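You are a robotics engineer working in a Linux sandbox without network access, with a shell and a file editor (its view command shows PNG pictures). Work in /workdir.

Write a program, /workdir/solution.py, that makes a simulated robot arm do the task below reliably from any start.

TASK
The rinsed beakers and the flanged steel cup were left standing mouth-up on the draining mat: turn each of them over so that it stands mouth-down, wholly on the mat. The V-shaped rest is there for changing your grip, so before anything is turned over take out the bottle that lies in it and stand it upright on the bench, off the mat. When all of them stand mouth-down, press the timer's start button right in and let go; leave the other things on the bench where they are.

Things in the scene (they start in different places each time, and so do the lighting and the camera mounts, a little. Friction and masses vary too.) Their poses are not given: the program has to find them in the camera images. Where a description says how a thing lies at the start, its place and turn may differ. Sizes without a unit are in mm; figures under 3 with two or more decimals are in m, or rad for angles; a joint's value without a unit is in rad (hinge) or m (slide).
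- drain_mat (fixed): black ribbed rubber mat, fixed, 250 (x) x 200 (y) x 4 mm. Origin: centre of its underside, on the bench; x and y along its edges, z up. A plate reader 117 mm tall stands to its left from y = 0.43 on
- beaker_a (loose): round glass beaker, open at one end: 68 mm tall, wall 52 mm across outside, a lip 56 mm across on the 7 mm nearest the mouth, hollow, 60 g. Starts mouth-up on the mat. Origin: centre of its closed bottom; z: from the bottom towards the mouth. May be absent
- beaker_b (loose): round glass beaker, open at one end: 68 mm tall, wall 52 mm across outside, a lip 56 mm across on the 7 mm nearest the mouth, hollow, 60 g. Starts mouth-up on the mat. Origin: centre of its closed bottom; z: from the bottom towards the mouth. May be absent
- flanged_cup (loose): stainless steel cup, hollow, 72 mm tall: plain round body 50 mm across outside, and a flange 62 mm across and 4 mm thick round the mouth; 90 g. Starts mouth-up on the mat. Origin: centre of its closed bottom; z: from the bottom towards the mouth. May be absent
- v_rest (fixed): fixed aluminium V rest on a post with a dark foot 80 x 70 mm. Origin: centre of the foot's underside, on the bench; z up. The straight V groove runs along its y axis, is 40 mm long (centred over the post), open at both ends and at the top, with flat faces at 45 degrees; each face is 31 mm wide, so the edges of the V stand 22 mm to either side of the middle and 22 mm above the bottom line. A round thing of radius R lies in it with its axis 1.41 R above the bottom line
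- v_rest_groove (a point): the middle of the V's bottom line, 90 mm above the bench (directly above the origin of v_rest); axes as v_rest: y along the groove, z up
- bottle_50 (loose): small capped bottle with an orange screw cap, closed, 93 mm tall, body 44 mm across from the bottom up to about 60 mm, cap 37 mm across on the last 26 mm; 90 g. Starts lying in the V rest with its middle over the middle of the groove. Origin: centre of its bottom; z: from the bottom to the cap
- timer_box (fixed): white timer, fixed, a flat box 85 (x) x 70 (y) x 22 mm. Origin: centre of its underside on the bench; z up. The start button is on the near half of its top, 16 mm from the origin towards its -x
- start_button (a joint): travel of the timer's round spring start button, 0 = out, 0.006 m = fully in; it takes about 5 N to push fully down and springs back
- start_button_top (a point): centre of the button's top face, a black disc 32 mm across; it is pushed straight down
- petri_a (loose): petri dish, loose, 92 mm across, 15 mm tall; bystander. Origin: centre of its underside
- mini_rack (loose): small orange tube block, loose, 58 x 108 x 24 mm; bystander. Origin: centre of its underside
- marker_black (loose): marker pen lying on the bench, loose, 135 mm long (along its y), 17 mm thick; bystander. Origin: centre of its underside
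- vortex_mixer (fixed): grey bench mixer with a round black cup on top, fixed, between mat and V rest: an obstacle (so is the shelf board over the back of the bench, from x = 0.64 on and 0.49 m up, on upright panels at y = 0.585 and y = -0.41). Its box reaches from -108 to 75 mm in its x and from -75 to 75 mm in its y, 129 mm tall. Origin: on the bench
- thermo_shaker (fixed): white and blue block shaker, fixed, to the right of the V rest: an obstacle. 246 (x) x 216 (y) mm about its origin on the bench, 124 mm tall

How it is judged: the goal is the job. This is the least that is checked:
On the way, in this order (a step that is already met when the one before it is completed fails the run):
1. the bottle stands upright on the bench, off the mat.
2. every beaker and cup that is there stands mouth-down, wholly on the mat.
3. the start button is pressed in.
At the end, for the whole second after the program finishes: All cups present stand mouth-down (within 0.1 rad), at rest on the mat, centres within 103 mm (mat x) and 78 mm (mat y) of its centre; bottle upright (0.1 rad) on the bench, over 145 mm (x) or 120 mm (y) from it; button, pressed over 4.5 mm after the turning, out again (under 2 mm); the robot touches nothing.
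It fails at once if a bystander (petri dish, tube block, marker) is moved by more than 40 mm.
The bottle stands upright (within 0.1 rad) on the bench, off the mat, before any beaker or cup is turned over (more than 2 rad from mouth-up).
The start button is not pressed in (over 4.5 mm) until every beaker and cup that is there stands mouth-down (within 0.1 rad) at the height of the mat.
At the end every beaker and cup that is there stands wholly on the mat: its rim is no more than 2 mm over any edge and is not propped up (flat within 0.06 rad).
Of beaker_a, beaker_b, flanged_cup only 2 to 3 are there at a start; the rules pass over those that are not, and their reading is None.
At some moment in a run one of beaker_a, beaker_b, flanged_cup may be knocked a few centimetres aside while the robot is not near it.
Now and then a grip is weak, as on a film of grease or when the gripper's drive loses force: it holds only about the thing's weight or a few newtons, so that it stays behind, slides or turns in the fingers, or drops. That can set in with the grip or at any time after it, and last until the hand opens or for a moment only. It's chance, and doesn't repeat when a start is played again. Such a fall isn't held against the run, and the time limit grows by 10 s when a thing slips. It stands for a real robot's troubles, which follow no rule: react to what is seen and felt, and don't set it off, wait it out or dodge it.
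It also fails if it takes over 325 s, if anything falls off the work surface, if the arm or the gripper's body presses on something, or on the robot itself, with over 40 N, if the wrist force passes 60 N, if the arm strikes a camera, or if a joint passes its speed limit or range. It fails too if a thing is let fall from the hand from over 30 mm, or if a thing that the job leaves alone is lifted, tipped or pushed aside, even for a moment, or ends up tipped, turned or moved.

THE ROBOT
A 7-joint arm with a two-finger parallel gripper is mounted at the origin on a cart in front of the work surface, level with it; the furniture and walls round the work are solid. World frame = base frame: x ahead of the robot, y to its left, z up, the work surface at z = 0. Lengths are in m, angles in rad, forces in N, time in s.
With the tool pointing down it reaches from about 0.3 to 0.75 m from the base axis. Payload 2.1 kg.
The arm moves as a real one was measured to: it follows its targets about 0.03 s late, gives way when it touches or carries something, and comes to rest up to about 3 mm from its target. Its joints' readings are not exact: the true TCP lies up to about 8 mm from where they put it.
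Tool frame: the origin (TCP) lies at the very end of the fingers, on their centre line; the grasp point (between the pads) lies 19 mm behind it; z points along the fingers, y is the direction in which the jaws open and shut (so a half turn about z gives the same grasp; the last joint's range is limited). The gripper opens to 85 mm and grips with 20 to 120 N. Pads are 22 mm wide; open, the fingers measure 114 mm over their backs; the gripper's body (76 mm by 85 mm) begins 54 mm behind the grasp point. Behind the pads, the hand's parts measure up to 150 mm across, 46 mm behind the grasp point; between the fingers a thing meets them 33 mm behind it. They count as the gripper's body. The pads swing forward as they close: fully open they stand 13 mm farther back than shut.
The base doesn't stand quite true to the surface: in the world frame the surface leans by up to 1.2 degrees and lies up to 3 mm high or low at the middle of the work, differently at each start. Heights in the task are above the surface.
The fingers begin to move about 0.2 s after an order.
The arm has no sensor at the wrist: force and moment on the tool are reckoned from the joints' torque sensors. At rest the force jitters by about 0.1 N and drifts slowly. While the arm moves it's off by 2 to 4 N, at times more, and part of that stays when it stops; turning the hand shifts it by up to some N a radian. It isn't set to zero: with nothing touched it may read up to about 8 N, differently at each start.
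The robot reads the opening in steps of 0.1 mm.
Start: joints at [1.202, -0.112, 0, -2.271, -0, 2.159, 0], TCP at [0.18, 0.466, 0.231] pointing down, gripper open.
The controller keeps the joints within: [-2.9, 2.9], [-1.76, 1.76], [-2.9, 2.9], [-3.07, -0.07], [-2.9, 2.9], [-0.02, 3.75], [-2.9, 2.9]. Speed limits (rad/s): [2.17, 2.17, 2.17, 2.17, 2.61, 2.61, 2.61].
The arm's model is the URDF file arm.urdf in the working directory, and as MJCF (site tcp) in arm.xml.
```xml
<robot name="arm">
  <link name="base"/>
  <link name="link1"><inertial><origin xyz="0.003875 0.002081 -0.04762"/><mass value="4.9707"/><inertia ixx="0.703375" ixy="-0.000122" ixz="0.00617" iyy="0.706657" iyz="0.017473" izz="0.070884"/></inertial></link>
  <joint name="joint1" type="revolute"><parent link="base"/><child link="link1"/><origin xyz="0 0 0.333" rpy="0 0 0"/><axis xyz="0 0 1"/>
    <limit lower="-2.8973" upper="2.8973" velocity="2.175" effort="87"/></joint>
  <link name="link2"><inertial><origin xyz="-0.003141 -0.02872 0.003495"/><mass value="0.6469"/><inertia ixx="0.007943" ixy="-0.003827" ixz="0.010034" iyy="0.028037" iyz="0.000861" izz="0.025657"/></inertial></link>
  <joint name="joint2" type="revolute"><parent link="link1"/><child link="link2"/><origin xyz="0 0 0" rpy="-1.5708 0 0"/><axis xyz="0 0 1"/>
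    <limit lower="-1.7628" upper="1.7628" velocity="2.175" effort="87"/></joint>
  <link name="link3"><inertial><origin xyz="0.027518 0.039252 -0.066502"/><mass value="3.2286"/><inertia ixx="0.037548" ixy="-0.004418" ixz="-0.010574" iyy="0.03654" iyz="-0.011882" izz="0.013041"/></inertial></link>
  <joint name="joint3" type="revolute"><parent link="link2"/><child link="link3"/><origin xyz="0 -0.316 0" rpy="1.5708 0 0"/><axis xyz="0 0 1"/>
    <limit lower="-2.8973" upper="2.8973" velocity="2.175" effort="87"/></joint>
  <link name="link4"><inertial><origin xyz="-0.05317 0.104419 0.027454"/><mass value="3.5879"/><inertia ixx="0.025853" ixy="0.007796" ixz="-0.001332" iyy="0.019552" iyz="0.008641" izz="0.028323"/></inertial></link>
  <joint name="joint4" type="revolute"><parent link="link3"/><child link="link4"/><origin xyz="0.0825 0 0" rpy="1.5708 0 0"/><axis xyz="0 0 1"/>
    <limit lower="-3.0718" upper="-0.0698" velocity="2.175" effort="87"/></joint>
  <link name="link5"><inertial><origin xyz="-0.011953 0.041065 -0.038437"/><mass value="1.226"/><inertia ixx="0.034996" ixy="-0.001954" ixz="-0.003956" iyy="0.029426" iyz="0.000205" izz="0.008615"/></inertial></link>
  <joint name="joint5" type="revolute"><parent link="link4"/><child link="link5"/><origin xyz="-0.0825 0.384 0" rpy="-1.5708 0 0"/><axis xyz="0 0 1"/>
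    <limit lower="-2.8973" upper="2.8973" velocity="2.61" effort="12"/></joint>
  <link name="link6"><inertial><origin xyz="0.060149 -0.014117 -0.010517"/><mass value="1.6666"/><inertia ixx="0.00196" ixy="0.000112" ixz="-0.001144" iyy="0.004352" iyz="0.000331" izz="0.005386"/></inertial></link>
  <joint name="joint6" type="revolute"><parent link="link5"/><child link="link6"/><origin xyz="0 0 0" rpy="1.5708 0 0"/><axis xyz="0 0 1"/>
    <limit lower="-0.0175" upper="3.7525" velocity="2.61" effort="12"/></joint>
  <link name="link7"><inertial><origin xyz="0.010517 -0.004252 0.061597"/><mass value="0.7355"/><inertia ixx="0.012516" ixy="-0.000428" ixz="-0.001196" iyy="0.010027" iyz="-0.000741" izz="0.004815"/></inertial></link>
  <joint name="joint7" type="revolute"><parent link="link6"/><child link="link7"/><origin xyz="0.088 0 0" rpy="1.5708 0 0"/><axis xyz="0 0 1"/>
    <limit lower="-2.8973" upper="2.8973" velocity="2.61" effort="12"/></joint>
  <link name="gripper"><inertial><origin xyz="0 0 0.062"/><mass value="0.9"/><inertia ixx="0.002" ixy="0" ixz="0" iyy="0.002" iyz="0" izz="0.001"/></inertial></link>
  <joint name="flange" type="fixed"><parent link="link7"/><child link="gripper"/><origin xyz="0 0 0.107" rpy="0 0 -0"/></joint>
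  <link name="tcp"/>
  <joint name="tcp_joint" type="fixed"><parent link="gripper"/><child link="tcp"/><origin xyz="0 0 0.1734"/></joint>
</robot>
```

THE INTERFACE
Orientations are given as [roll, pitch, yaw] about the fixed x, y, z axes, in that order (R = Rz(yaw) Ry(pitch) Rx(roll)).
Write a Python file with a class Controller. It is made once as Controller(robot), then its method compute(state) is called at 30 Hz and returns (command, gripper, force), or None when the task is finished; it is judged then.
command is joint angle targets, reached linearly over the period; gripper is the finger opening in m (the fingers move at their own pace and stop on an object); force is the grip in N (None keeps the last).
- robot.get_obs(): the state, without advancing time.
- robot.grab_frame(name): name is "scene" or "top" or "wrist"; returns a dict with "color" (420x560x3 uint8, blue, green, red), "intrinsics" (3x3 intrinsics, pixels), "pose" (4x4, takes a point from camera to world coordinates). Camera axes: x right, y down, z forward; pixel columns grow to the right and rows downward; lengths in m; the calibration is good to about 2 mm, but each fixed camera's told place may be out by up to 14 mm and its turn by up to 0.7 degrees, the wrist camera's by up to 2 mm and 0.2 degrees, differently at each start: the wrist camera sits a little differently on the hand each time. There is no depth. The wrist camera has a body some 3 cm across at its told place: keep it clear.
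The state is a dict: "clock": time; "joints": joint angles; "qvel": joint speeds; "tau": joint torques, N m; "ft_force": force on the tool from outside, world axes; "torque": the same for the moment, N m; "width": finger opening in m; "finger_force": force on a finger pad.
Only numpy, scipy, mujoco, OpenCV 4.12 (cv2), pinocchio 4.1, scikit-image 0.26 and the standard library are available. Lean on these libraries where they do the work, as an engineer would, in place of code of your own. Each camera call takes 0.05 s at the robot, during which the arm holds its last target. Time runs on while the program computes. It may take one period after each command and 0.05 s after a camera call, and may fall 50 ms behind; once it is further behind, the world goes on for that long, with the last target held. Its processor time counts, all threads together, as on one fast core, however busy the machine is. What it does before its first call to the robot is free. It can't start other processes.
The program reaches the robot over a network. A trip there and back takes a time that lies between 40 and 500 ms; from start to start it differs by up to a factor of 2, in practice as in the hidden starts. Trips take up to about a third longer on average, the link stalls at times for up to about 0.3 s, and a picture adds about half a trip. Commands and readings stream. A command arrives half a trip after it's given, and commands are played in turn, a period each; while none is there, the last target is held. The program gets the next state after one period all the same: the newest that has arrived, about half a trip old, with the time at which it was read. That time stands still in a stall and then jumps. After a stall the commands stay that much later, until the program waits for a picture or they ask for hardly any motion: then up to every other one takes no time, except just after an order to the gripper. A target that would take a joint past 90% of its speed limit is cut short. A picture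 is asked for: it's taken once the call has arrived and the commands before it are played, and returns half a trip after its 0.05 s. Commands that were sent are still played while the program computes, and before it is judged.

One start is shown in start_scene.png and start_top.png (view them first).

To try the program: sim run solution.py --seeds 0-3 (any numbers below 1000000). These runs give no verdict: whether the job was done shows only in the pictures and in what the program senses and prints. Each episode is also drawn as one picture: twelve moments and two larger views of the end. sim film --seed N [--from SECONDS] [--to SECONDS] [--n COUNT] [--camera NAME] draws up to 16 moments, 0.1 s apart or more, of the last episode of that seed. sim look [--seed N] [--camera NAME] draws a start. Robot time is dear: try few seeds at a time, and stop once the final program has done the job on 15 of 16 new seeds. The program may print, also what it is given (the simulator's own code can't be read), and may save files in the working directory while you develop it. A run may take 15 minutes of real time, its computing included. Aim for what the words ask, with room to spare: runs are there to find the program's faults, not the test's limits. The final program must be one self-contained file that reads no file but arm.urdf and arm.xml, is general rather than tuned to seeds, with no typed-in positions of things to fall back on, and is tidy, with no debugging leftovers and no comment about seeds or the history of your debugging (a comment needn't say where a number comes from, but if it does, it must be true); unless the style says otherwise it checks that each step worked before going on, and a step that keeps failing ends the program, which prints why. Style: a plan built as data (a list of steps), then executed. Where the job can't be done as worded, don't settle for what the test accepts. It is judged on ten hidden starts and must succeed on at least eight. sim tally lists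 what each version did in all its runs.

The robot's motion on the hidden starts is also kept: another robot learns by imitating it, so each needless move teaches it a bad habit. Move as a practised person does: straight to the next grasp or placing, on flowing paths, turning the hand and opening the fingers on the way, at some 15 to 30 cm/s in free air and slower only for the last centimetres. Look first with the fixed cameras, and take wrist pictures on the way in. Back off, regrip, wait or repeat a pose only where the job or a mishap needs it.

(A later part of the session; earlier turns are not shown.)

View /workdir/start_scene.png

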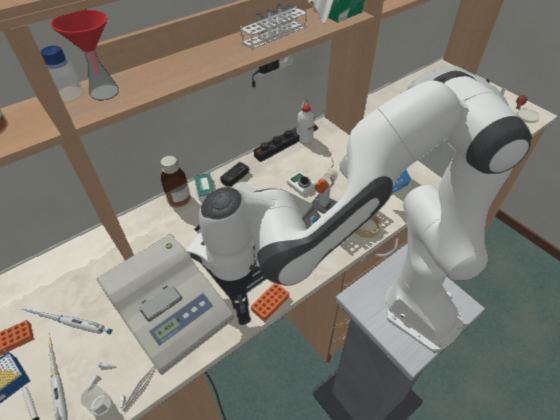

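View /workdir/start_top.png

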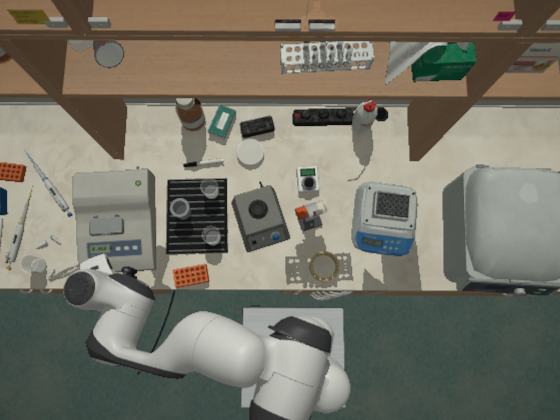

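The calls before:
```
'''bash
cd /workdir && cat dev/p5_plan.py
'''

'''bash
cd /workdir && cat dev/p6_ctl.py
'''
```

```text

# ---------------------------------------------------------------------------------------------
# Where everything is
# ---------------------------------------------------------------------------------------------

GOOD_FIT = 0.25     # scores of wrist fits: enough to confirm what was expected,
SURE_FIT = 0.34     # and enough to believe something else


def stands(pose):
    return abs(pose[2, 2]) > np.cos(20 * DEG)


def lying_pose(kind, point, support, azimuth):
    """The pose of a thing that lies under the point on the x-y plane of `support`; its x axis is vertical."""
    local = apply(np.linalg.inv(support), point)
    return support @ pose_from_axes((*local[:2], kind.radius + MM), heading(azimuth), heading(azimuth + np.pi / 2))


class Scene:
    """What is believed of the fixed and the loose things, kept up to date from pictures."""

    def __init__(self, arm, top_view):
        self.arm = arm
        self.bench_map = BenchMap(top_view)
        self.room = self.bench_map.free_room()
        self.as_mapped = find_fixtures(self.bench_map)
        self.fixtures = dict(self.as_mapped, bench=np.eye(4))
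        self.cups = find_cups(self.bench_map, self.fixtures["mat"])
        if not 2 <= len(self.cups) <= 3:
            raise StepFailed(f"{len(self.cups)} cups are seen on the mat, not 2 or 3")
        self.bottle = Thing(BOTTLE, self.fixtures["rest"] @ in_groove(BOTTLE, 1), "rest")
        self.things = [self.bottle, *self.cups]
        self.calibration = Calibration(arm, self.as_mapped)
        self.observe(top_view, "mat", MAT_BORDER)
        self.observe(top_view, "rest")
        self.observe(top_view, "timer")

    # -- fixed things ---------------------------------------------------------------------------

    def observe(self, view, name, outline=None):
        """Learns from a fixture in the picture; the loose things move along with what they rest on."""
        calibration, before = self.calibration, self.fixtures
        rest = FULL_REST_OUTLINE if self.bottle.as_found else REST_OUTLINE
        if not calibration.observe(view, name, outline or {"mat": MAT_OUTLINE, "rest": rest, "timer": TIMER_OUTLINE}[name]):
            return False
        self.fixtures = {fixed: calibration.fixture(fixed, calibration.errors) for fixed in calibration.FIXTURES}
        self.fixtures["bench"] = calibration.bench(calibration.errors)
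        for fixed in ("mixer", "shaker"):
            mapped = self.as_mapped[fixed]
            self.fixtures[fixed] = make_pose(self.from_map(mapped[:3, 3]), UP * azimuth_of(mapped[:3, 0]))
        for thing in self.things:
            if thing.place in before:
                thing.pose = self.fixtures[thing.place] @ np.linalg.inv(before[thing.place]) @ thing.pose
        return True

    def from_map(self, point, height=0.0):
        """The point at that height above the bench which the top camera sees where its map has `point`."""
        view, bench = self.bench_map.view, self.fixtures["bench"]
        camera = self.calibration.camera(view, self.calibration.errors)
        eye, ray = camera[:3, 3], apply(camera @ np.linalg.inv(view.told_pose), point) - camera[:3, 3]
        return eye + ray * (height + (bench[:3, 3] - eye) @ bench[:3, 2]) / (ray @ bench[:3, 2])

    def room_at(self, point):
        """The distance from the point to anything that was not bare bench at the start."""
        return self.room[self.bench_map.cell(2 * point - self.from_map(point))]

    def mat_margin(self, point):
        """How far the point lies inside the mat's edges."""
        return np.min(MAT_SIZE[:2] / 2 - np.abs(apply(np.linalg.inv(self.fixtures["mat"]), point)[:2]))

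    def support_at(self, point):
        """The place, and the pose of the surface, on which a thing over the point would come to rest."""
        for name, half_size, height in (("mixer", (0.07, 0.062), 0.09), ("shaker", (0.1, 0.1), 0.095)):
            if np.all(np.abs(apply(np.linalg.inv(self.fixtures[name]), point)[:2]) < half_size):
                return "bench", shifted(self.fixtures["bench"], height * UP)
        return ("mat", mat_top(self.fixtures["mat"])) if self.mat_margin(point) > 0 else ("bench", self.fixtures["bench"])

    # -- loose things ---------------------------------------------------------------------------

    def is_done(self, thing):
        if thing.kind is BOTTLE:
            return (thing.place == "bench" and thing.axis[2] > np.cos(6 * DEG) and thing.position[2] < 75 * MM
                    and self.mat_margin(thing.position) < -28 * MM)
        return (thing.place == "mat" and thing.axis[2] < -np.cos(6 * DEG)
                and self.mat_margin(thing.position) > thing.kind.rim_radius + 1 * MM)

    def waiting_cups(self):
        return [cup for cup in self.cups if cup.place in ("mat", "bench") and cup.axis[2] > 0 and stands(cup.pose)]

    def fit_in_rest(self, view, kind, near, span):
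        """The fit of a thing that lies in the V the same way round as the pose `near`, within span of it."""
        rest = self.fixtures["rest"]
        prior = rest @ in_groove(kind, np.sign(near[:3, 2] @ rest[:3, 1]))
        prior = shifted(prior, prior[:3, 2] * ((near[:3, 3] - prior[:3, 3]) @ prior[:3, 2]))
        return view.locate(kind.outline, prior, spread_of((1.5, 2.5, 8), (1, 1.5, 1)),
                           [(0, 3 * MM, 3 * MM), (1, 6 * MM, 1.5 * MM), (2, span, 1.5 * MM)], tries=8)

    def fit_near(self, view, thing, span):
        """The fit of a thing that rests as it is believed to, within span of where it is believed to be."""
        kind = thing.kind
        if thing.place == "rest":
            return self.fit_in_rest(view, kind, thing.pose, min(span, 16 * MM))
        step, blur = (3 * MM, 3.0) if span > 20 * MM else (1.5 * MM, 2.0)
        if stands(thing.pose):
            support = self.support_at(thing.position)[1]
            prior = standing_pose(kind, thing.position, support, thing.axis[2] > 0)
            height = 2.5 if thing.place == "mat" else 6
            return view.locate(kind.outline, prior, spread_of((30, 30, height), (1, 1, 1)),
                               [(0, span, step), (1, span, step)], blur, tries=8)
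        prior, span = pose_from_axes(thing.position, thing.axis, cross(UP, thing.axis)), min(span, 24 * MM)
        return view.locate(kind.outline, prior, spread_of((3, 20, 20), (10, 3, 1)),
                           [(1, span, step), (2, span, step), (3, 10 * DEG, 5 * DEG)], blur, tries=8)

    def identify(self, view, thing, point):
        """Looks for the thing near the point in every way that it can rest, and notes what is found.
        Returns whether it was found."""
        kind, (_, support), span = thing.kind, self.support_at(point), 42 * MM
        fits = [view.locate(kind.outline, standing_pose(kind, point, support, up), spread_of((40, 40, 4), (4, 4, 1)),
                            [(0, span, 3 * MM), (1, span, 3 * MM)], blur=3.0, tries=8) for up in (True, False)]
        lying = view.locate(kind.outline, lying_pose(kind, point, support, 0), spread_of((4, 40, 40), (500, 500, 500)),
                            [(1, span, 4 * MM), (2, span, 4 * MM), (3, 180 * DEG, 10 * DEG)], blur=3.5, tries=14)
        for sense in (1, -1):       # a glass's ends look much alike, so both ways round get a close look
            prior = lying_pose(kind, lying.pose[:3, 3], support, azimuth_of(sense * lying.pose[:3, 2]))
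            fits.append(view.locate(kind.outline, prior, spread_of((4, 10, 10), (6, 5, 1)),
                                    [(1, 3 * MM, 1.5 * MM), (2, 12 * MM, 1.5 * MM), (3, 4 * DEG, 4 * DEG)], tries=8))
        found = [(fit, self.support_at(fit.pose[:3, 3])[0]) for fit in fits]
        rest = self.fixtures["rest"]
        if math.dist(point[:2], rest[:2, 3]) < 70 * MM:
            found += [(self.fit_in_rest(view, kind, rest @ in_groove(kind, sense), 25 * MM), "rest") for sense in (1, -1)]
        others = [other.position for other in self.things if other is not thing and other.place != "lost"]
        found = [(fit, place) for fit, place in found
                 if fit.score > SURE_FIT and all(math.dist(fit.pose[:3, 3], other) > 40 * MM for other in others)]
        if found:
            fit, thing.place = max(found, key=lambda option: option[0].score)
            thing.pose = fit.pose
        return bool(found)

    def check_from_above(self, view, joints):
        """Follows cups that have been knocked aside, as far as the arm does not hide them."""
        spots = None
        for cup in self.cups:
            if cup.place != "mat" or not stands(cup.pose) or self.arm.hides(joints, view.eye, cup.position):
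                continue
            if spots is None:
                spots = [self.from_map(spot, 38 * MM)
                         for spot in BenchMap(view).spots_on_mat(self.as_mapped["mat"])]
                view.place(self.calibration.camera(view, self.calibration.errors))
            spot = min(spots, key=lambda spot: math.dist(spot, cup.position), default=None)
            if spot is None or math.dist(spot, cup.position) > 75 * MM:
                cup.place = "lost"
            elif math.dist(spot, cup.position) > 9 * MM:
                prior = standing_pose(cup.kind, spot, mat_top(self.fixtures["mat"]), cup.axis[2] > 0)
                fit = view.locate(cup.kind.outline, prior, FLAT, [(0, 12 * MM, 2 * MM), (1, 12 * MM, 2 * MM)], 0.6, 2)
                if math.dist(fit.pose[:3, 3], cup.position) > 8 * MM:
                    cup.pose = fit.pose

    def places_to_search(self, view, thing):
        """Points at which a top picture, taken with the arm as at the start, shows something that is not
        accounted for; those nearest to where the thing was lost come first."""
        bench_map = BenchMap(view)
        points = [self.from_map(spot, 38 * MM) for spot in bench_map.spots_on_mat(self.as_mapped["mat"])]
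        for change in bench_map.changes(self.bench_map):
            high = self.from_map(change, 120 * MM)
            raised = self.support_at(high)[1][2, 3] > 50 * MM or math.dist(high[:2], self.fixtures["rest"][:2, 3]) < 40 * MM
            point = high if raised else self.from_map(change, 25 * MM)
            if self.mat_margin(point) < 20 * MM:
                points.append(point)
        others = [other.position for other in self.things if other.place != "lost"]
        points = [point for point in points if all(math.dist(point, other) > 42 * MM for other in others)]
        return sorted(points, key=lambda point: math.dist(point[:2], thing.position[:2]))


# ---------------------------------------------------------------------------------------------
# Choosing grips and places
# ---------------------------------------------------------------------------------------------

PAD_OVERLAP = 9.5 * MM      # how far the pads' corners pass the axis on a wall: short of the edges of the V
RIM_DEPTH = 13 * MM         # how far the pads' ends pass a rim that they hold
CARRY_HEIGHT = 170 * MM     # the hand must be able to rise to this on its way to or from any reach
CLEARANCES = (9 * MM, 3 * MM)   # the least that is planned with: as a rule, and when there is no other way


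@dataclass(frozen=True)
class Goal:
    name: str
    place: str
    upward: int     # whether the thing's mouth or cap is to point up (1), down (-1) or sideways (0)


ON_BENCH = Goal("upright on the bench", "bench", 1)
IN_REST = Goal("into the V rest", "rest", 0)
TURNED = Goal("mouth-down on the mat", "mat", -1)
PUT_BACK = Goal("back on the mat", "mat", 1)


@dataclass(eq=False)
class Reach:
    """A tool pose at which the fingers close or open, and the pose from which it is approached."""
    tool: np.ndarray
    hover: np.ndarray
    cost: float = 0.0
    clearance: float = FAR
    joints: np.ndarray = None   # at the hover pose


def grip_pose(kind, slant, side):
    """The tool's pose in the thing's frame: the hand comes from +x, `slant` away from the thing's +z.
    For side = 1 the wrist camera is on the hand's +z side."""
    sin, cos = np.sin(slant), np.cos(slant)
    depth = (PAD_OVERLAP - PAD_HALF_WIDTH * abs(cos)) / sin
    if slant > 95 * DEG:
        height, radius = (14 * MM if kind is BOTTLE else kind.length / 2 - 6 * MM), kind.radius
    else:
        height, radius = kind.top_grip
        depth = depth + 1.5 * MM if kind is BOTTLE else RIM_DEPTH
    forward = -np.array([sin, 0, cos])
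    tcp = UP * (height - kind.length / 2) + (depth + pad_setback(2 * radius)) * forward
    return pose_from_axes(tcp, forward, (0, -side, 0))


def grip_slants(thing, goal):
    """Slants in degrees of the grips to try: the usual ones, and those for a tight spot. The slant
    is the hand's tilt on the upright thing, and a quarter turn less on the lying one."""
    if goal is TURNED:
        return (143, 135, 151), (143, 135, 151, 127, 119)
    if goal is ON_BENCH:
        return (45,), (45, 35, 55, 63)
    if not stands(thing.pose):
        return (75, 105), (60, 90, 120)
    return ((36, 44), (36, 44, 28, 52)) if thing.axis[2] > 0 else ((136, 144), (128, 152))


def grip_opening(kind):
    return 2 * kind.rim_radius + 16 * MM


def effort(start, end):
    """About how long the arm takes from one posture to another."""
    return np.linalg.norm((end - start) * (1.3, 1.0, 1.0, 0.8, 0.5, 0.5, 0.55))


def crowding(clearance):
    return 2.0 * max(0.0, 1 - clearance / (28 * MM)) ** 2


class Planner:
    """Picks, among the grips and places that are free, those that take the least motion."""

    def __init__(self, arm, scene):
        self.arm, self.scene = arm, scene

    def arrange(self, without=None, opening=OPEN, load=None, touching=()):
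        things = [thing for thing in self.scene.things if thing is not without and thing.place not in ("hand", "lost")]
        self.arm.arrange(self.scene.fixtures, things, opening, load, touching)

    def arrange_for_grip(self, thing):
        self.arrange(thing, grip_opening(thing.kind), touching=("rest" if thing.place == "rest" else "bench",))

    def arrange_for_put(self, thing, held, goal):
        self.arrange(thing, grip_opening(thing.kind), (thing.kind, held), ("rest" if goal is IN_REST else "bench",))

    def screened(self, reaches, least):
        """Those of the reaches at which the hand is clear, with their cost raised where it is tight."""
        free = []
        for reach in reaches:
            reach.clearance = self.arm.clearance(reach.tool)
            if reach.clearance >= least:
                reach.joints = self.arm.rough_joints(reach.hover)
                x, y, _ = reach.hover[:3, 3] - WRIST_LENGTH * reach.hover[:3, 2]
                # The wrist is best kept away from the shelf and from the robot's own column.
                reach.cost += crowding(reach.clearance) + 6 * max(0, x - 0.55) + 8 * max(0, 0.36 - math.hypot(x, y))
                free.append(reach)
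        return free

    def reachable(self, reach, least):
        """Whether the whole arm can make the reach; if so its joints are made exact."""
        hover = self.arm.solve(reach.hover) if abs(reach.joints[6]) < JOINT_HIGH[6] else None
        if hover is None:
            return False
        raised = shifted(reach.hover, max(0, CARRY_HEIGHT - reach.hover[2, 3]) * UP)
        there, above = self.arm.solve(reach.tool, hover), self.arm.solve(raised, hover)
        if there is None or above is None:
            return False
        if min(np.minimum(joints - JOINT_LOW, JOINT_HIGH - joints).min() for joints in (hover, there)) < 0.13:
            return False
        reach.joints = hover
        return all(self.arm.clearance(joints=joints) >= least for joints in (above, hover, (hover + there) / 2, there))

    def easiest(self, reaches, joints, least):
        """The cheapest of the reaches that can be made from the posture, or None."""
        options = sorted(self.screened(reaches, least), key=lambda reach: reach.cost + effort(joints, reach.joints))
        return next((reach for reach in options[:60] if self.reachable(reach, least)), None)

    # -- grips ----------------------------------------------------------------------------------

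    def grips(self, thing, slant, side, step=10):
        """Reaches that take hold of the thing at that slant."""
        grip = grip_pose(thing.kind, slant * DEG, side)
        if stands(thing.pose):
            back, rise = (50 * MM, 10 * MM) if slant < 90 else (55 * MM, 30 * MM)
            sides = [(heading(azimuth), 0) for azimuth in np.arange(0, 360, step) * DEG]
        else:
            back, rise = 38 * MM, 27 * MM
            rolls = [0] if thing.place == "rest" else np.array([0, -14, 14]) * DEG
            sides = [(make_pose(turn=thing.axis * roll)[:3, 2], 3 * abs(roll)) for roll in rolls]
        reaches = []
        for outward, cost in sides:
            tool = pose_from_axes(thing.position, thing.axis, cross(thing.axis, outward)) @ grip
            if thing.place == "bench":      # keep the fingers off the low things that lie about
                tips = apply(tool, [(0, end * (grip_opening(thing.kind) / 2 + 4 * MM), 0) for end in (-1, 1)])
                cost += 60 * sum(max(0, 15 * MM - self.scene.room_at(tip * (1, 1, 0))) for tip in tips)
            reaches.append(Reach(tool, shifted(tool, rise * UP - back * tool[:3, 2]), cost))
        return reaches

    def roomiest_grips(self, cup):
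        """The best few grips on a cup that stands mouth-up."""
        self.arrange_for_grip(cup)
        grips = self.screened(self.grips(cup, grip_slants(cup, IN_REST)[0][0], 1, step=15), CLEARANCES[1])
        return sorted(grips, key=lambda grip: grip.cost)[:8]

    # -- places ---------------------------------------------------------------------------------

    def mat_spots(self, cup):
        """(point, cost) on the mat: away from its edges and from the others, and leaving room to grip
        those that are still to be turned."""
        scene, mat = self.scene, mat_top(self.scene.fixtures["mat"])
        others = [other.position for other in scene.things if other is not cup and other.place == "mat"]
        spots = []
        for x, y in itertools.product(np.linspace(-82, 82, 9) * MM, np.linspace(-56, 56, 5) * MM):
            point = apply(mat, (x, y, 0))
            gap = min((math.dist(point[:2], other[:2]) for other in others), default=1)
            if gap > 76 * MM:
                margin = scene.mat_margin(point) - cup.kind.rim_radius
                spots.append([point, 2 * math.dist((x, y), cup.home[:2]) + 20 * max(0, 110 * MM - gap)
                              + 15 * max(0, 35 * MM - margin)])
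        before = cup.pose, cup.place
        for other in scene.waiting_cups():
            if other is not cup:
                cup.place = "hand"
                grips = self.roomiest_grips(other)
                cup.place = "mat"
                for spot in spots:
                    cup.pose = standing_pose(cup.kind, spot[0], mat)
                    self.arrange_for_grip(other)
                    spot[1] += 1.5 * min((grip.cost - crowding(grip.clearance) + crowding(self.arm.clearance(grip.tool))
                                          for grip in grips), default=0)
        cup.pose, cup.place = before
        return sorted(spots, key=lambda spot: spot[1])

    def bench_spots(self, near):
        """(point, cost) on bare bench, well off the mat and out of the way of the V rest."""
        scene = self.scene
        points, room = scene.bench_map.points[::4, ::4].reshape(-1, 3), scene.room[::4, ::4].ravel()
        off_mat = (np.abs(apply(np.linalg.inv(scene.as_mapped["mat"]), points))[:, :2] - MAT_SIZE[:2] / 2).max(1)
        off_rest = np.linalg.norm(points - scene.as_mapped["rest"][:3, 3], axis=1)
        usable = (scene.bench_map.reachable[::4, ::4].ravel() & (points[:, 0] < 0.68)
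                  & (room > 33 * MM) & (off_mat > 70 * MM) & (off_rest > 85 * MM))
        cost = (3 * np.linalg.norm(points - near, axis=1) + 60 * np.maximum(0, 52 * MM - room)
                + 10 * np.maximum(0, 130 * MM - off_rest))
        chosen = []
        for i in sorted(np.flatnonzero(usable), key=cost.__getitem__):
            if len(chosen) < 14 and all(math.dist(points[i], points[j]) > 45 * MM for j in chosen):
                chosen.append(i)
        return [(scene.from_map(points[i]), cost[i]) for i in chosen]

    def spots(self, thing, goal):
        """Where the thing may be stood in the end, the best places first."""
        if thing.kind is BOTTLE:
            return self.bench_spots(thing.position)
        if goal is PUT_BACK and self.scene.mat_margin(thing.position) > thing.kind.rim_radius:
            below = standing_pose(thing.kind, thing.position, mat_top(self.scene.fixtures["mat"]))
            return [(apply(below, -UP * thing.kind.length / 2), -1.0), *self.mat_spots(thing)]
        return self.mat_spots(thing)

    def puts(self, thing, held, goal, spots):
        """Reaches that bring the thing, held at that pose in the tool frame, to the goal."""
        kind, grip = thing.kind, np.linalg.inv(held)
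        # Turn the thing's frame about its axis so that the hand comes from +x.
        outward = cross(grip[:3, 1], UP)
        grip = make_pose(turn=-UP * azimuth_of(outward * np.sign(-outward @ grip[:3, 2]))) @ grip
        up = self.scene.fixtures["bench"][:3, 2]
        if goal is IN_REST:
            lying = [self.scene.fixtures["rest"] @ in_groove(kind, sense) for sense in (-1, 1)]
            poses = [(pose_from_axes(pose[:3, 3], pose[:3, 2], cross(pose[:3, 2], up)) @ make_pose(turn=UP * roll),
                      1.5 * abs(roll)) for pose in lying for roll in (0, -11 * DEG, 11 * DEG)]
        else:
            axis = goal.upward * up
            poses = [(pose_from_axes(point + up * kind.length / 2, axis, cross(axis, heading(azimuth))), cost)
                     for point, cost in spots for azimuth in np.arange(0, 360, 20) * DEG]
        rise = UP * (42 * MM if goal is IN_REST else 50 * MM)
        tools = [(pose @ grip, cost) for pose, cost in poses]
        return [Reach(tool, shifted(tool, rise), cost) for tool, cost in tools if tool[2, 2] < -np.cos(72 * DEG)]

    # -- choices --------------------------------------------------------------------------------

    def transfers(self, thing, goal, slants, spots, least):
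        """(cost, grip, put, the thing's pose in the tool frame) for each way to bring the thing to the goal."""
        found = []
        for slant, side in itertools.product(slants, (1, -1)):
            self.arrange_for_grip(thing)
            grips = self.screened(self.grips(thing, slant, side), least)
            if grips:
                held = np.linalg.inv(grip_pose(thing.kind, slant * DEG, side))
                self.arrange_for_put(thing, held, goal)
                puts = self.screened(self.puts(thing, held, goal, spots), least)
                found += [(grip.cost + put.cost + effort(grip.joints, put.joints), grip, put, held)
                          for grip in grips for put in puts]
        return found

    def regrips(self, thing, sense, spots):
        """For the thing laid in the V rest that way round: each grip, and the cost of going on from it."""
        before, goal = (thing.pose, thing.place), ON_BENCH if thing.kind is BOTTLE else TURNED
        thing.pose, thing.place = self.scene.fixtures["rest"] @ in_groove(thing.kind, sense), "rest"
        costs = {}
        for cost, grip, _, _ in self.transfers(thing, goal, grip_slants(thing, goal)[0], spots, CLEARANCES[0]):
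            costs[grip] = min(cost, costs.get(grip, cost))
        self.arrange_for_grip(thing)
        thing.pose, thing.place = before
        return [(grip, cost) for grip, cost in costs.items() if self.reachable(grip, CLEARANCES[0])]

    def choose_grip(self, thing, goal, joints):
        """The grip from which the thing gets to the goal, and on from there, most easily; or None."""
        spots = self.spots(thing, goal)
        regrips = {sense: self.regrips(thing, sense, spots[:2]) for sense in (-1, 1)} if goal is IN_REST else None

        def total(way):
            cost, grip, put, held = way
            if regrips:
                sense = 1 if (put.tool @ held)[:3, 2] @ self.scene.fixtures["rest"][:3, 1] > 0 else -1
                cost += min((effort(put.joints, regrip.joints) + onward for regrip, onward in regrips[sense]), default=10)
            return cost + effort(joints, grip.joints)

        for slants, most, least in zip(grip_slants(thing, goal), (6, 16), CLEARANCES):
            known = {}
            for _, grip, put, held in sorted(self.transfers(thing, goal, slants, spots[:most], least), key=total):
                if grip not in known:
                    self.arrange_for_grip(thing)
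                    known[grip] = self.reachable(grip, least)
                if known[grip] and put not in known:
                    self.arrange_for_put(thing, held, goal)
                    known[put] = self.reachable(put, least)
                if known[grip] and known[put]:
                    return grip
        return None

    def choose_put(self, thing, held, goal, joints):
        """The easiest reach that brings the held thing to the goal, or None."""
        spots = [] if goal is IN_REST else self.spots(thing, goal)
        self.arrange_for_put(thing, held, goal)
        for most, least in zip((8, 30), CLEARANCES):
            put = self.easiest(self.puts(thing, held, goal, spots[:most]), joints, least)
            if put:
                return put
        return None

    def choose_pointing(self, point, distances, tilts, opening, joints, touching=()):
        """The easiest reach whose tool and hover poses point at the point from the two distances."""
        self.arrange(opening=opening, touching=touching)
        reaches = []
        for tilt, azimuth in itertools.product(tilts, np.arange(0, 360, 20) * DEG):
            forward = -np.cos(tilt) * UP - np.sin(tilt) * heading(azimuth)
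            for jaws in (heading(azimuth + np.pi / 2), heading(azimuth - np.pi / 2)):
                poses = [pose_from_axes(point - distance * forward, forward, jaws) for distance in distances]
                reaches.append(Reach(*poses, cost=3 * abs(tilt)))
        for least in CLEARANCES:
            reach = self.easiest(reaches, joints, least)
            if reach:
                return reach
        return None
```

```text

# ---------------------------------------------------------------------------------------------
# The job
# ---------------------------------------------------------------------------------------------

GRIP_FORCE = 35
CREEP_SPEED = 0.022     # for the last millimetres before a touch
BUMP_FORCE = 18         # well above the errors of the force reading while the arm moves
TRIES = 5               # failures of one kind of step on one thing that end the program
TIME_LIMIT = 310


@dataclass
class Step:
    action: str         # the Controller's method: "pick", "put", "find", "press" or "inspect"
    thing: Thing = None
    goal: Goal = None
    grip: Reach = None  # for a pick: chosen ahead, while the fingers open at the end of the step before

    def __str__(self):
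        return " ".join(filter(None, (self.action, self.thing and self.thing.kind.name,
                                      self.goal and f"({self.goal.name})")))


@dataclass
class Load:
    """What is in the fingers."""
    thing: Thing
    held: np.ndarray    # its pose in the tool frame
    goal: Goal
    origin: tuple       # the pose and place that it was taken from
    width: float = None     # of the fingers on it
    slips: int = 0


class Controller:
    def __init__(self, robot):
        self.robot = robot
        self.arm = Arm()
        self.scene = self.planner = self.state = self.load = None
        self.camera_to_tool = None  # the tool's pose in the wrist camera's frame, as told
        self.start_joints = None
        self.target = None          # the joints last commanded
        self.opening = OPEN         # the opening last commanded
        self.way_out = []           # shifts of the tool by which the next move must begin
        self.pressed = False
        self.plan = []
        self.job = self.run()

    def compute(self, state):
        self.state = state
        self.target = next(self.job, None)
        return None if self.target is None else (self.target, self.opening, GRIP_FORCE)

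    # -- the plan -------------------------------------------------------------------------------

    def make_plan(self):
        """The steps that are left, given where everything is believed to be."""
        scene = self.scene
        if self.load:
            first = [Step("put", self.load.thing, self.load.goal)]
        else:
            lost = [thing for thing in scene.things if thing.place == "lost"]
            if lost:
                return [Step("find", lost[0])]
            first = []
        waiting = scene.waiting_cups()

        def urgency(thing):
            """What is in the hand, then what is in the V, then the bottle, then the cups with most room."""
            tightness = 0
            if thing in waiting:
                tightness = min((grip.cost for grip in self.planner.roomiest_grips(thing)), default=9)
            return thing.place != "hand", thing.place != "rest", thing.kind is not BOTTLE, thing in waiting, tightness

        moves = []
        for thing in sorted((thing for thing in scene.things if thing.place != "lost"), key=urgency):
            last = ON_BENCH if thing.kind is BOTTLE else TURNED
            if thing.place == "hand":
                moves += [(thing, last)] * (self.load.goal is IN_REST)
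            elif not scene.is_done(thing):
                upside_down = stands(thing.pose) and thing.axis[2] * last.upward < 0
                moves += [(thing, IN_REST)] * int(upside_down) + [(thing, last)]
        return (first + [Step(action, *move) for move in moves for action in ("pick", "put")]
                + [Step("press")] * (not self.pressed) + [Step("inspect")])

    def run(self):
        """Carries out the plan. When a step fails, the plan is made anew from what is then known."""
        self.start_joints = self.target = np.array(self.state["joints"], float)
        failures = Counter()
        try:
            self.camera_to_tool = np.linalg.inv(self.robot.grab_frame("wrist")["pose"]) @ self.tool
            self.scene = Scene(self.arm, View(self.robot.grab_frame("top")))
            self.planner = Planner(self.arm, self.scene)
            self.plan = self.make_plan()
            while self.plan:
                step = self.plan.pop(0)
                if self.state["clock"] > TIME_LIMIT:
                    raise StepFailed(f"the time is up before {step}")
                try:
                    yield from getattr(self, step.action)(step)
                except StepFailed as failure:
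                    failures[step.action, step.thing] += 1
                    if failures[step.action, step.thing] == TRIES:
                        raise StepFailed(f"{step} has failed {TRIES} times, the last time because {failure}")
                    print(f"{step}: {failure}")
                    self.plan = self.make_plan()
            print("Done: the bottle is upright, the cups are mouth-down on the mat and the button was pressed.")
        except StepFailed as failure:
            print(f"Stopped: {failure}")

    # -- sensing --------------------------------------------------------------------------------

    @property
    def tool(self):
        return self.arm.tool_pose(self.state["joints"])

    def picture(self, camera):
        view = View(self.robot.grab_frame(camera))
        self.state = self.robot.get_obs()
        return view

    def look(self):
        """A wrist picture with the fingers left out."""
        view, calibration = self.picture("wrist"), self.scene.calibration
        view.joints = np.array(self.state["joints"], float)
        view.place(calibration.camera(view, calibration.errors))
        for corners in finger_corners(self.state["width"]):
            view.hide(apply(self.tool_in(view), corners))
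        return view

    def tool_in(self, view):
        """The tool's pose when the wrist picture was taken."""
        calibration = self.scene.calibration
        return calibration.hand_error(view.joints, calibration.errors) @ view.told_pose @ self.camera_to_tool

    def sight(self, thing, span):
        """Locates a resting thing, and what it rests on, in a wrist picture."""
        scene, view = self.scene, self.look()
        if thing.place != "bench":
            scene.observe(view, thing.place)
        fit = scene.fit_near(view, thing, span)
        if fit.score < 1.3 * SURE_FIT and thing.as_found and thing.kind is not BOTTLE:
            other = Thing(BEAKER if thing.kind is STEEL_CUP else STEEL_CUP, thing.pose, thing.place)
            other_fit = scene.fit_near(view, other, span)
            if other_fit.score > max(SURE_FIT, 1.3 * fit.score):
                thing.kind, thing.pose = other.kind, other_fit.pose
                raise StepFailed(f"it is a {thing.kind.name}")
        if fit.score > SURE_FIT or (fit.score > GOOD_FIT and math.dist(fit.pose[:3, 3], thing.position) < 10 * MM):
            thing.pose = fit.pose
            return
        if not scene.identify(view, thing, thing.position):
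            thing.place = "lost"
        raise StepFailed("it is not resting where and how it was expected to")

    def sight_load(self, view, slipped):
        """Measures how the load sits in the fingers. Returns whether it could be made out."""
        load, tool = self.load, self.tool_in(view)
        # The search turns the thing about the point at which it is pinched.
        pose, kind = tool @ load.held, load.thing.kind
        along = (apply(tool, -UP * 12 * MM) - pose[:3, 3]) @ pose[:3, 2]
        pinch = pose_from_axes(pose[:3, 3] + along * pose[:3, 2], pose[:3, 2], tool[:3, 1])
        to_middle = make_pose(-UP * along)
        outline = JoinedOutline((kind.outline, to_middle))
        fit = view.locate(outline, pinch, spread_of((2.5, 1.5, 2.5), (2, 2.5, 1)), tries=10, blur=2.5, search=[
            (0, 4 * MM, 2 * MM), (2, 4 * MM, 2 * MM), (3, 4 * DEG, 2 * DEG), (4, 4 * DEG, 2 * DEG)])
        if slipped or fit.score < SURE_FIT:
            wide = view.locate(outline, pinch, spread_of((10, 2, 10), (15, 60, 30)), tries=25, blur=5.0, search=[
                (0, 15 * MM, 5 * MM), (2, 15 * MM, 5 * MM), (3, 14 * DEG, 7 * DEG), (4, 105 * DEG, 7 * DEG)])
            wide = view.locate(outline, wide.pose, spread_of((6, 2, 6), (6, 6, 1)), tries=10, blur=2.5, search=[
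                (0, 4 * MM, 2 * MM), (2, 4 * MM, 2 * MM), (3, 4 * DEG, 2 * DEG), (4, 6 * DEG, 3 * DEG)])
            if wide.score > max(GOOD_FIT, fit.score) + 0.05:
                fit = wide
        if fit.score < GOOD_FIT:
            return False
        load.thing.pose = fit.pose @ to_middle
        load.held = np.linalg.inv(tool) @ load.thing.pose
        view.hide(view.trace(outline, fit.pose[None])[0][0])
        return True

    def grip_is_firm(self):
        return self.state["finger_force"] > 0.6 * GRIP_FORCE

    def load_slips(self):
        return bool(self.load) and not (self.grip_is_firm() and abs(self.state["width"] - self.load.width) < 0.6 * MM)

    # -- moving ---------------------------------------------------------------------------------

    def route_to(self, joints, opening):
        """Joint targets from here to a hover pose, for fingers that are at most that far open."""
        self.planner.arrange(opening=max(opening, self.opening), load=self.load and (self.load.thing.kind, self.load.held))
        tool = self.arm.tool_pose(self.target)
        leaving = self.arm.through(self.target, [shifted(tool, offset) for offset in self.way_out])
        return self.arm.timed(self.arm.route(leaving, joints), slow_start=bool(self.way_out))

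    def travel(self, targets, opening, when=0.35, bump=BUMP_FORCE):
        """Follows the targets and orders the opening when that share of them is done. Stops early if the
        load slips, and returns whether it got to the end. Backs off and fails if the hand bumps."""
        at_rest = np.array(self.state["ft_force"])
        for i, target in enumerate(targets):
            if i == int(when * len(targets)):
                self.opening = opening
            if i == min(15, len(targets) - 1):
                self.way_out = []
            yield target
            if np.linalg.norm(self.state["ft_force"] - at_rest) > bump:
                yield from self.arm.timed(targets[max(0, i - 16):i + 1][::-1]) if i else ()
                raise StepFailed("the hand has met something on its way")
            if self.load_slips():
                for ahead in (0.85, 1.5, 2.0, 2.3, 2.45, 2.5):
                    yield np.array([np.interp(i + ahead, range(len(targets)), joint) for joint in targets.T])
                return False
        yield self.target
        return True

    def lower(self, tool, above, below, felt):
        """Goes down to the tool pose, slowly from `above` it to at most `below` it, until
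        felt(the upward forces so far) or a bump. Returns whether it ended on a touch."""
        start = max(above, min(above + 18 * MM, self.arm.tool_pose(self.target)[2, 3] - tool[2, 3]))
        controls = self.arm.through(self.target, [shifted(tool, height * UP) for height in (start, above, -below)])
        targets = self.arm.timed(self.arm.curve(controls), end_speed=CREEP_SPEED, slow_length=above + below)
        at_rest, forces = self.state["ft_force"][2], []
        for target in [*targets, *[targets[-1]] * 4]:
            yield target
            forces.append(self.state["ft_force"][2] - at_rest)
            if forces[-1] > 0.7 * BUMP_FORCE or (self.tool[2, 3] < tool[2, 3] + above + 3 * MM and felt(forces)):
                # The targets have run ahead of the news of the touch: take most of that back.
                eased = self.arm.tool_pose(self.target)
                eased[2, 3] = max(eased[2, 3], self.tool[2, 3] - 1.5 * MM)
                yield from np.linspace(*self.arm.through(self.target, [eased]), 4)[1:]
                return True
        return False

    def await_fingers(self):
        """Waits until the fingers have reached their opening or have stopped on something."""
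        start, widths = self.state["clock"], {}
        while self.state["clock"] < start + 1.6:
            width = widths[self.state["clock"]] = self.state["width"]
            still = len(widths) > 2 and np.ptp(list(widths.values())[-3:]) < 0.4 * MM
            if abs(width - self.opening) < 2 * MM or (still and width > self.opening and self.grip_is_firm()):
                return
            yield self.target

    def let_go(self, pose, place):
        """Orders the fingers open, notes where the load is left, and how the hand is to get clear of it."""
        thing, forward = self.load.thing, self.arm.tool_pose(self.target)[:3, 2]
        thing.pose, thing.place, self.load = pose, place, None
        self.opening = grip_opening(thing.kind)
        self.way_out = [12 * MM * UP - 16 * MM * forward, 34 * MM * UP - 36 * MM * forward]
        yield self.target

    def check_load(self):
        """Fails if the fingers have closed on nothing."""
        if self.state["width"] < 22 * MM:
            pose, place = self.load.origin
            here = self.tool @ self.load.held
            left_behind = math.dist(here[:3, 3], pose[:3, 3]) < 70 * MM
            yield from self.let_go(*((pose, place) if left_behind else (here, "lost")))
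            self.way_out = [15 * MM * UP]
            raise StepFailed("it has stayed behind" if left_behind else "it has dropped from the fingers")

    # -- the steps ------------------------------------------------------------------------------

    def pick(self, step):
        """Goes to the thing, locates it on the way in, and closes the fingers on it."""
        thing, planner = step.thing, self.planner
        grip = step.grip or planner.choose_grip(thing, step.goal, self.target)
        if grip is None:
            if step.goal is IN_REST or any(other.place == "rest" for other in self.scene.things):
                raise StepFailed("there is no free grip on it")
            self.plan[:1] = [Step(action, thing, goal) for goal in (IN_REST, step.goal) for action in ("pick", "put")]
            return
        opening, before = grip_opening(thing.kind), thing.pose
        yield from self.travel(self.route_to(grip.joints, opening), opening)
        self.sight(thing, 48 * MM)
        tool, hover = (follow(pose, before, thing.pose) for pose in (grip.tool, grip.hover))
        planner.arrange_for_grip(thing)
        if self.arm.clearance(tool) < min(grip.clearance, CLEARANCES[0]) - 5 * MM:
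            raise StepFailed("it has been moved to where this grip is not free")
        way_in = [shifted(tool, 4 * MM * UP - 22 * MM * tool[:3, 2]), tool]
        if math.dist(hover[:3, 3], self.tool[:3, 3]) > 12 * MM:
            way_in[:0] = [hover, hover]
        targets = self.arm.timed(self.arm.curve(self.arm.through(self.target, way_in)), end_speed=0.05)
        # The fingers start late, so they get their order a little before the hand arrives.
        yield from self.travel(targets[:-5], opening, bump=12)
        self.opening = 0.0
        yield from targets[-5:]
        self.load = Load(thing, np.linalg.inv(tool) @ thing.pose, step.goal, (thing.pose, thing.place))
        thing.place, thing.as_found = "hand", False
        self.way_out = [22 * MM * UP, 45 * MM * UP]

    def put(self, step):
        """Carries the load to its goal, or to wherever it can go if it has slipped, and sets it down."""
        scene, load, thing = self.scene, self.load, step.thing
        if load.width is None and load.origin[1] == "rest" and thing.kind is not BOTTLE:
            scene.check_from_above(self.picture("top"), self.target)    # while the fingers close
        put = self.choose_put()
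        targets = self.route_to(put.joints, 2 * thing.kind.rim_radius)
        if load.width is None:
            yield from self.await_fingers()
            yield from self.check_load()
            if not self.grip_is_firm():
                yield from self.let_go(*load.origin)
                yield from self.await_fingers()
                raise StepFailed("the grip on it is weak")
        load.width = self.state["width"]
        while True:
            arrived = yield from self.travel(targets, 0.0)
            wanted = np.linalg.inv(scene.fixtures[load.goal.place]) @ put.tool @ load.held
            expected, view = load.held, self.look()
            yield from self.check_load()
            seen = self.sight_load(view, not arrived)
            self.state = self.robot.get_obs()
            yield from self.check_load()
            slipped = (math.dist(load.held[:3, 3], expected[:3, 3]) > 9 * MM
                       or angle_between(load.held[:3, 2], expected[:3, 2]) > 9 * DEG)
            if arrived and not slipped:
                if load.goal is not ON_BENCH:
                    scene.observe(view, load.goal.place)
                tool = follow(put.tool, put.tool @ load.held, scene.fixtures[load.goal.place] @ wanted)
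                break
            load.slips += slipped or not self.grip_is_firm()
            load.width = self.state["width"]
            print(f"{step}: it has {'moved' if slipped else 'been felt to slip'} in the fingers")
            put = self.choose_put()
            tool, offset = put.tool, offset_of(self.tool, put.tool)
            nearly_over = math.dist(self.tool[:2, 3], tool[:2, 3]) < 15 * MM and np.linalg.norm(offset[3:]) < 15 * DEG
            if nearly_over and self.tool[2, 3] < put.hover[2, 3] + 15 * MM:
                break
            targets = self.route_to(put.joints, 2 * thing.kind.rim_radius)
        yield from self.set_down(tool, sure=seen)
        if load.goal is not step.goal:
            raise StepFailed(f"it had to be put {load.goal.name} instead")

    def choose_put(self):
        """The reach for putting the load down. A load that the fingers cannot turn, or that keeps
        slipping, gets the goal that is nearest to how it hangs."""
        load, thing = self.load, self.load.thing
        thing.pose = self.arm.tool_pose(self.target) @ load.held
        goals = [ON_BENCH] if thing.kind is BOTTLE else [TURNED, PUT_BACK]
        if all(other.place != "rest" for other in self.scene.things):
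            goals.insert(1, IN_REST)
        if load.width is not None and (load.slips > 1 or not self.grip_is_firm()):
            goals.sort(key=lambda goal: abs(np.arcsin(goal.upward) - np.arcsin(thing.axis[2])))
        else:
            goals.sort(key=lambda goal: goal is not load.goal)
        for goal in goals:
            put = self.planner.choose_put(thing, load.held, goal, self.target)
            if put:
                load.goal = goal
                return put
        raise StepFailed("there is no free place for it")

    def set_down(self, tool, sure):
        """Lowers the load until it touches, lets go, and checks that it stands."""
        thing, goal = self.load.thing, self.load.goal
        above, below = {"rest": (4 * MM, 4 * MM), "mat": (5 * MM, 14 * MM), "bench": (7 * MM, 16 * MM)}[goal.place]
        touched = yield from self.lower(tool, above if sure else 20 * MM, below,
                                        lambda forces: forces[-1] - np.median(forces[-14:]) > 3.5)
        if self.tool[2, 3] > tool[2, 3] + 24 * MM:
            self.way_out = [20 * MM * UP]
            raise StepFailed("it has met something on the way down")
        yield from self.let_go(self.tool @ self.load.held, goal.place)
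        coming = self.plan[0]
        if goal is IN_REST and thing.kind is not BOTTLE:
            self.scene.check_from_above(self.picture("top"), self.target)
        if coming.action == "pick" and coming.thing.place != "lost":
            coming.grip = self.planner.choose_grip(coming.thing, coming.goal, self.target)
        yield from self.await_fingers()
        if goal is not IN_REST:     # what lies in the V is looked at on the way to the next grip
            self.sight(thing, 9 * MM)
            if goal is not PUT_BACK and not self.scene.is_done(thing):
                raise StepFailed(f"it does not stand {goal.name}" + ("" if touched else "; no touch was felt"))
        if any(other.place == "lost" for other in self.scene.things):
            raise StepFailed("a cup is no longer where it stood")

    def find(self, step):
        """Takes the arm out of the top camera's way, and then looks closely at whatever has changed."""
        yield from self.travel(self.route_to(self.start_joints, OPEN), OPEN)
        yield from [self.target] * 6
        view = self.picture("top")
        for point in self.scene.places_to_search(view, step.thing)[:6]:
            reach = self.planner.choose_pointing(point, (0.125, 0.125), (0, 25 * DEG, 45 * DEG), OPEN, self.target)
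            if reach:
                yield from self.travel(self.route_to(reach.joints, OPEN), OPEN)
                if self.scene.identify(self.look(), step.thing, point):
                    self.plan = self.make_plan()
                    return
        raise StepFailed("it is nowhere to be seen")

    def inspect(self, _step=None):
        """Checks from above that no cup has been knocked off its place on the mat."""
        self.scene.check_from_above(self.picture("top"), self.target)
        for thing in self.scene.things:
            if not self.scene.is_done(thing):
                raise StepFailed(f"the {thing.kind.name} is no longer where it was put")
        yield self.target

    def press(self, _step):
        """Pushes the button with the closed fingers until it is felt to stop, and lets go."""
        scene = self.scene
        reach = self.planner.choose_pointing(apply(scene.fixtures["timer"], BUTTON_TOP), (0, 55 * MM),
                                             (0, 8 * DEG, 16 * DEG), 0.0, self.target, ("timer",))
        if reach is None:
            raise StepFailed("the button cannot be reached")
        yield from self.travel(self.route_to(reach.joints, 0.0), 0.0)
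        yield from self.inspect()
        if not scene.observe(self.look(), "timer"):
            raise StepFailed("the timer is not to be seen")
        tool = shifted(reach.tool, apply(scene.fixtures["timer"], BUTTON_TOP) - reach.tool[:3, 3])
        stopped = yield from self.lower(tool, 2 * MM, BUTTON_TRAVEL + 12 * MM, lambda forces: min(forces[-3:]) > 9)
        depth = tool[2, 3] - self.tool[2, 3]
        clear = shifted(tool, -40 * MM * tool[:3, 2])
        yield from self.arm.timed(self.arm.curve(self.arm.through(self.target, [clear])), slow_start=True)
        if not stopped or abs(depth - BUTTON_TRAVEL) > 4.5 * MM:
            raise StepFailed(f"the button's stop was not felt where it should be, but {depth / MM:.1f} mm down")
        self.pressed = True
```

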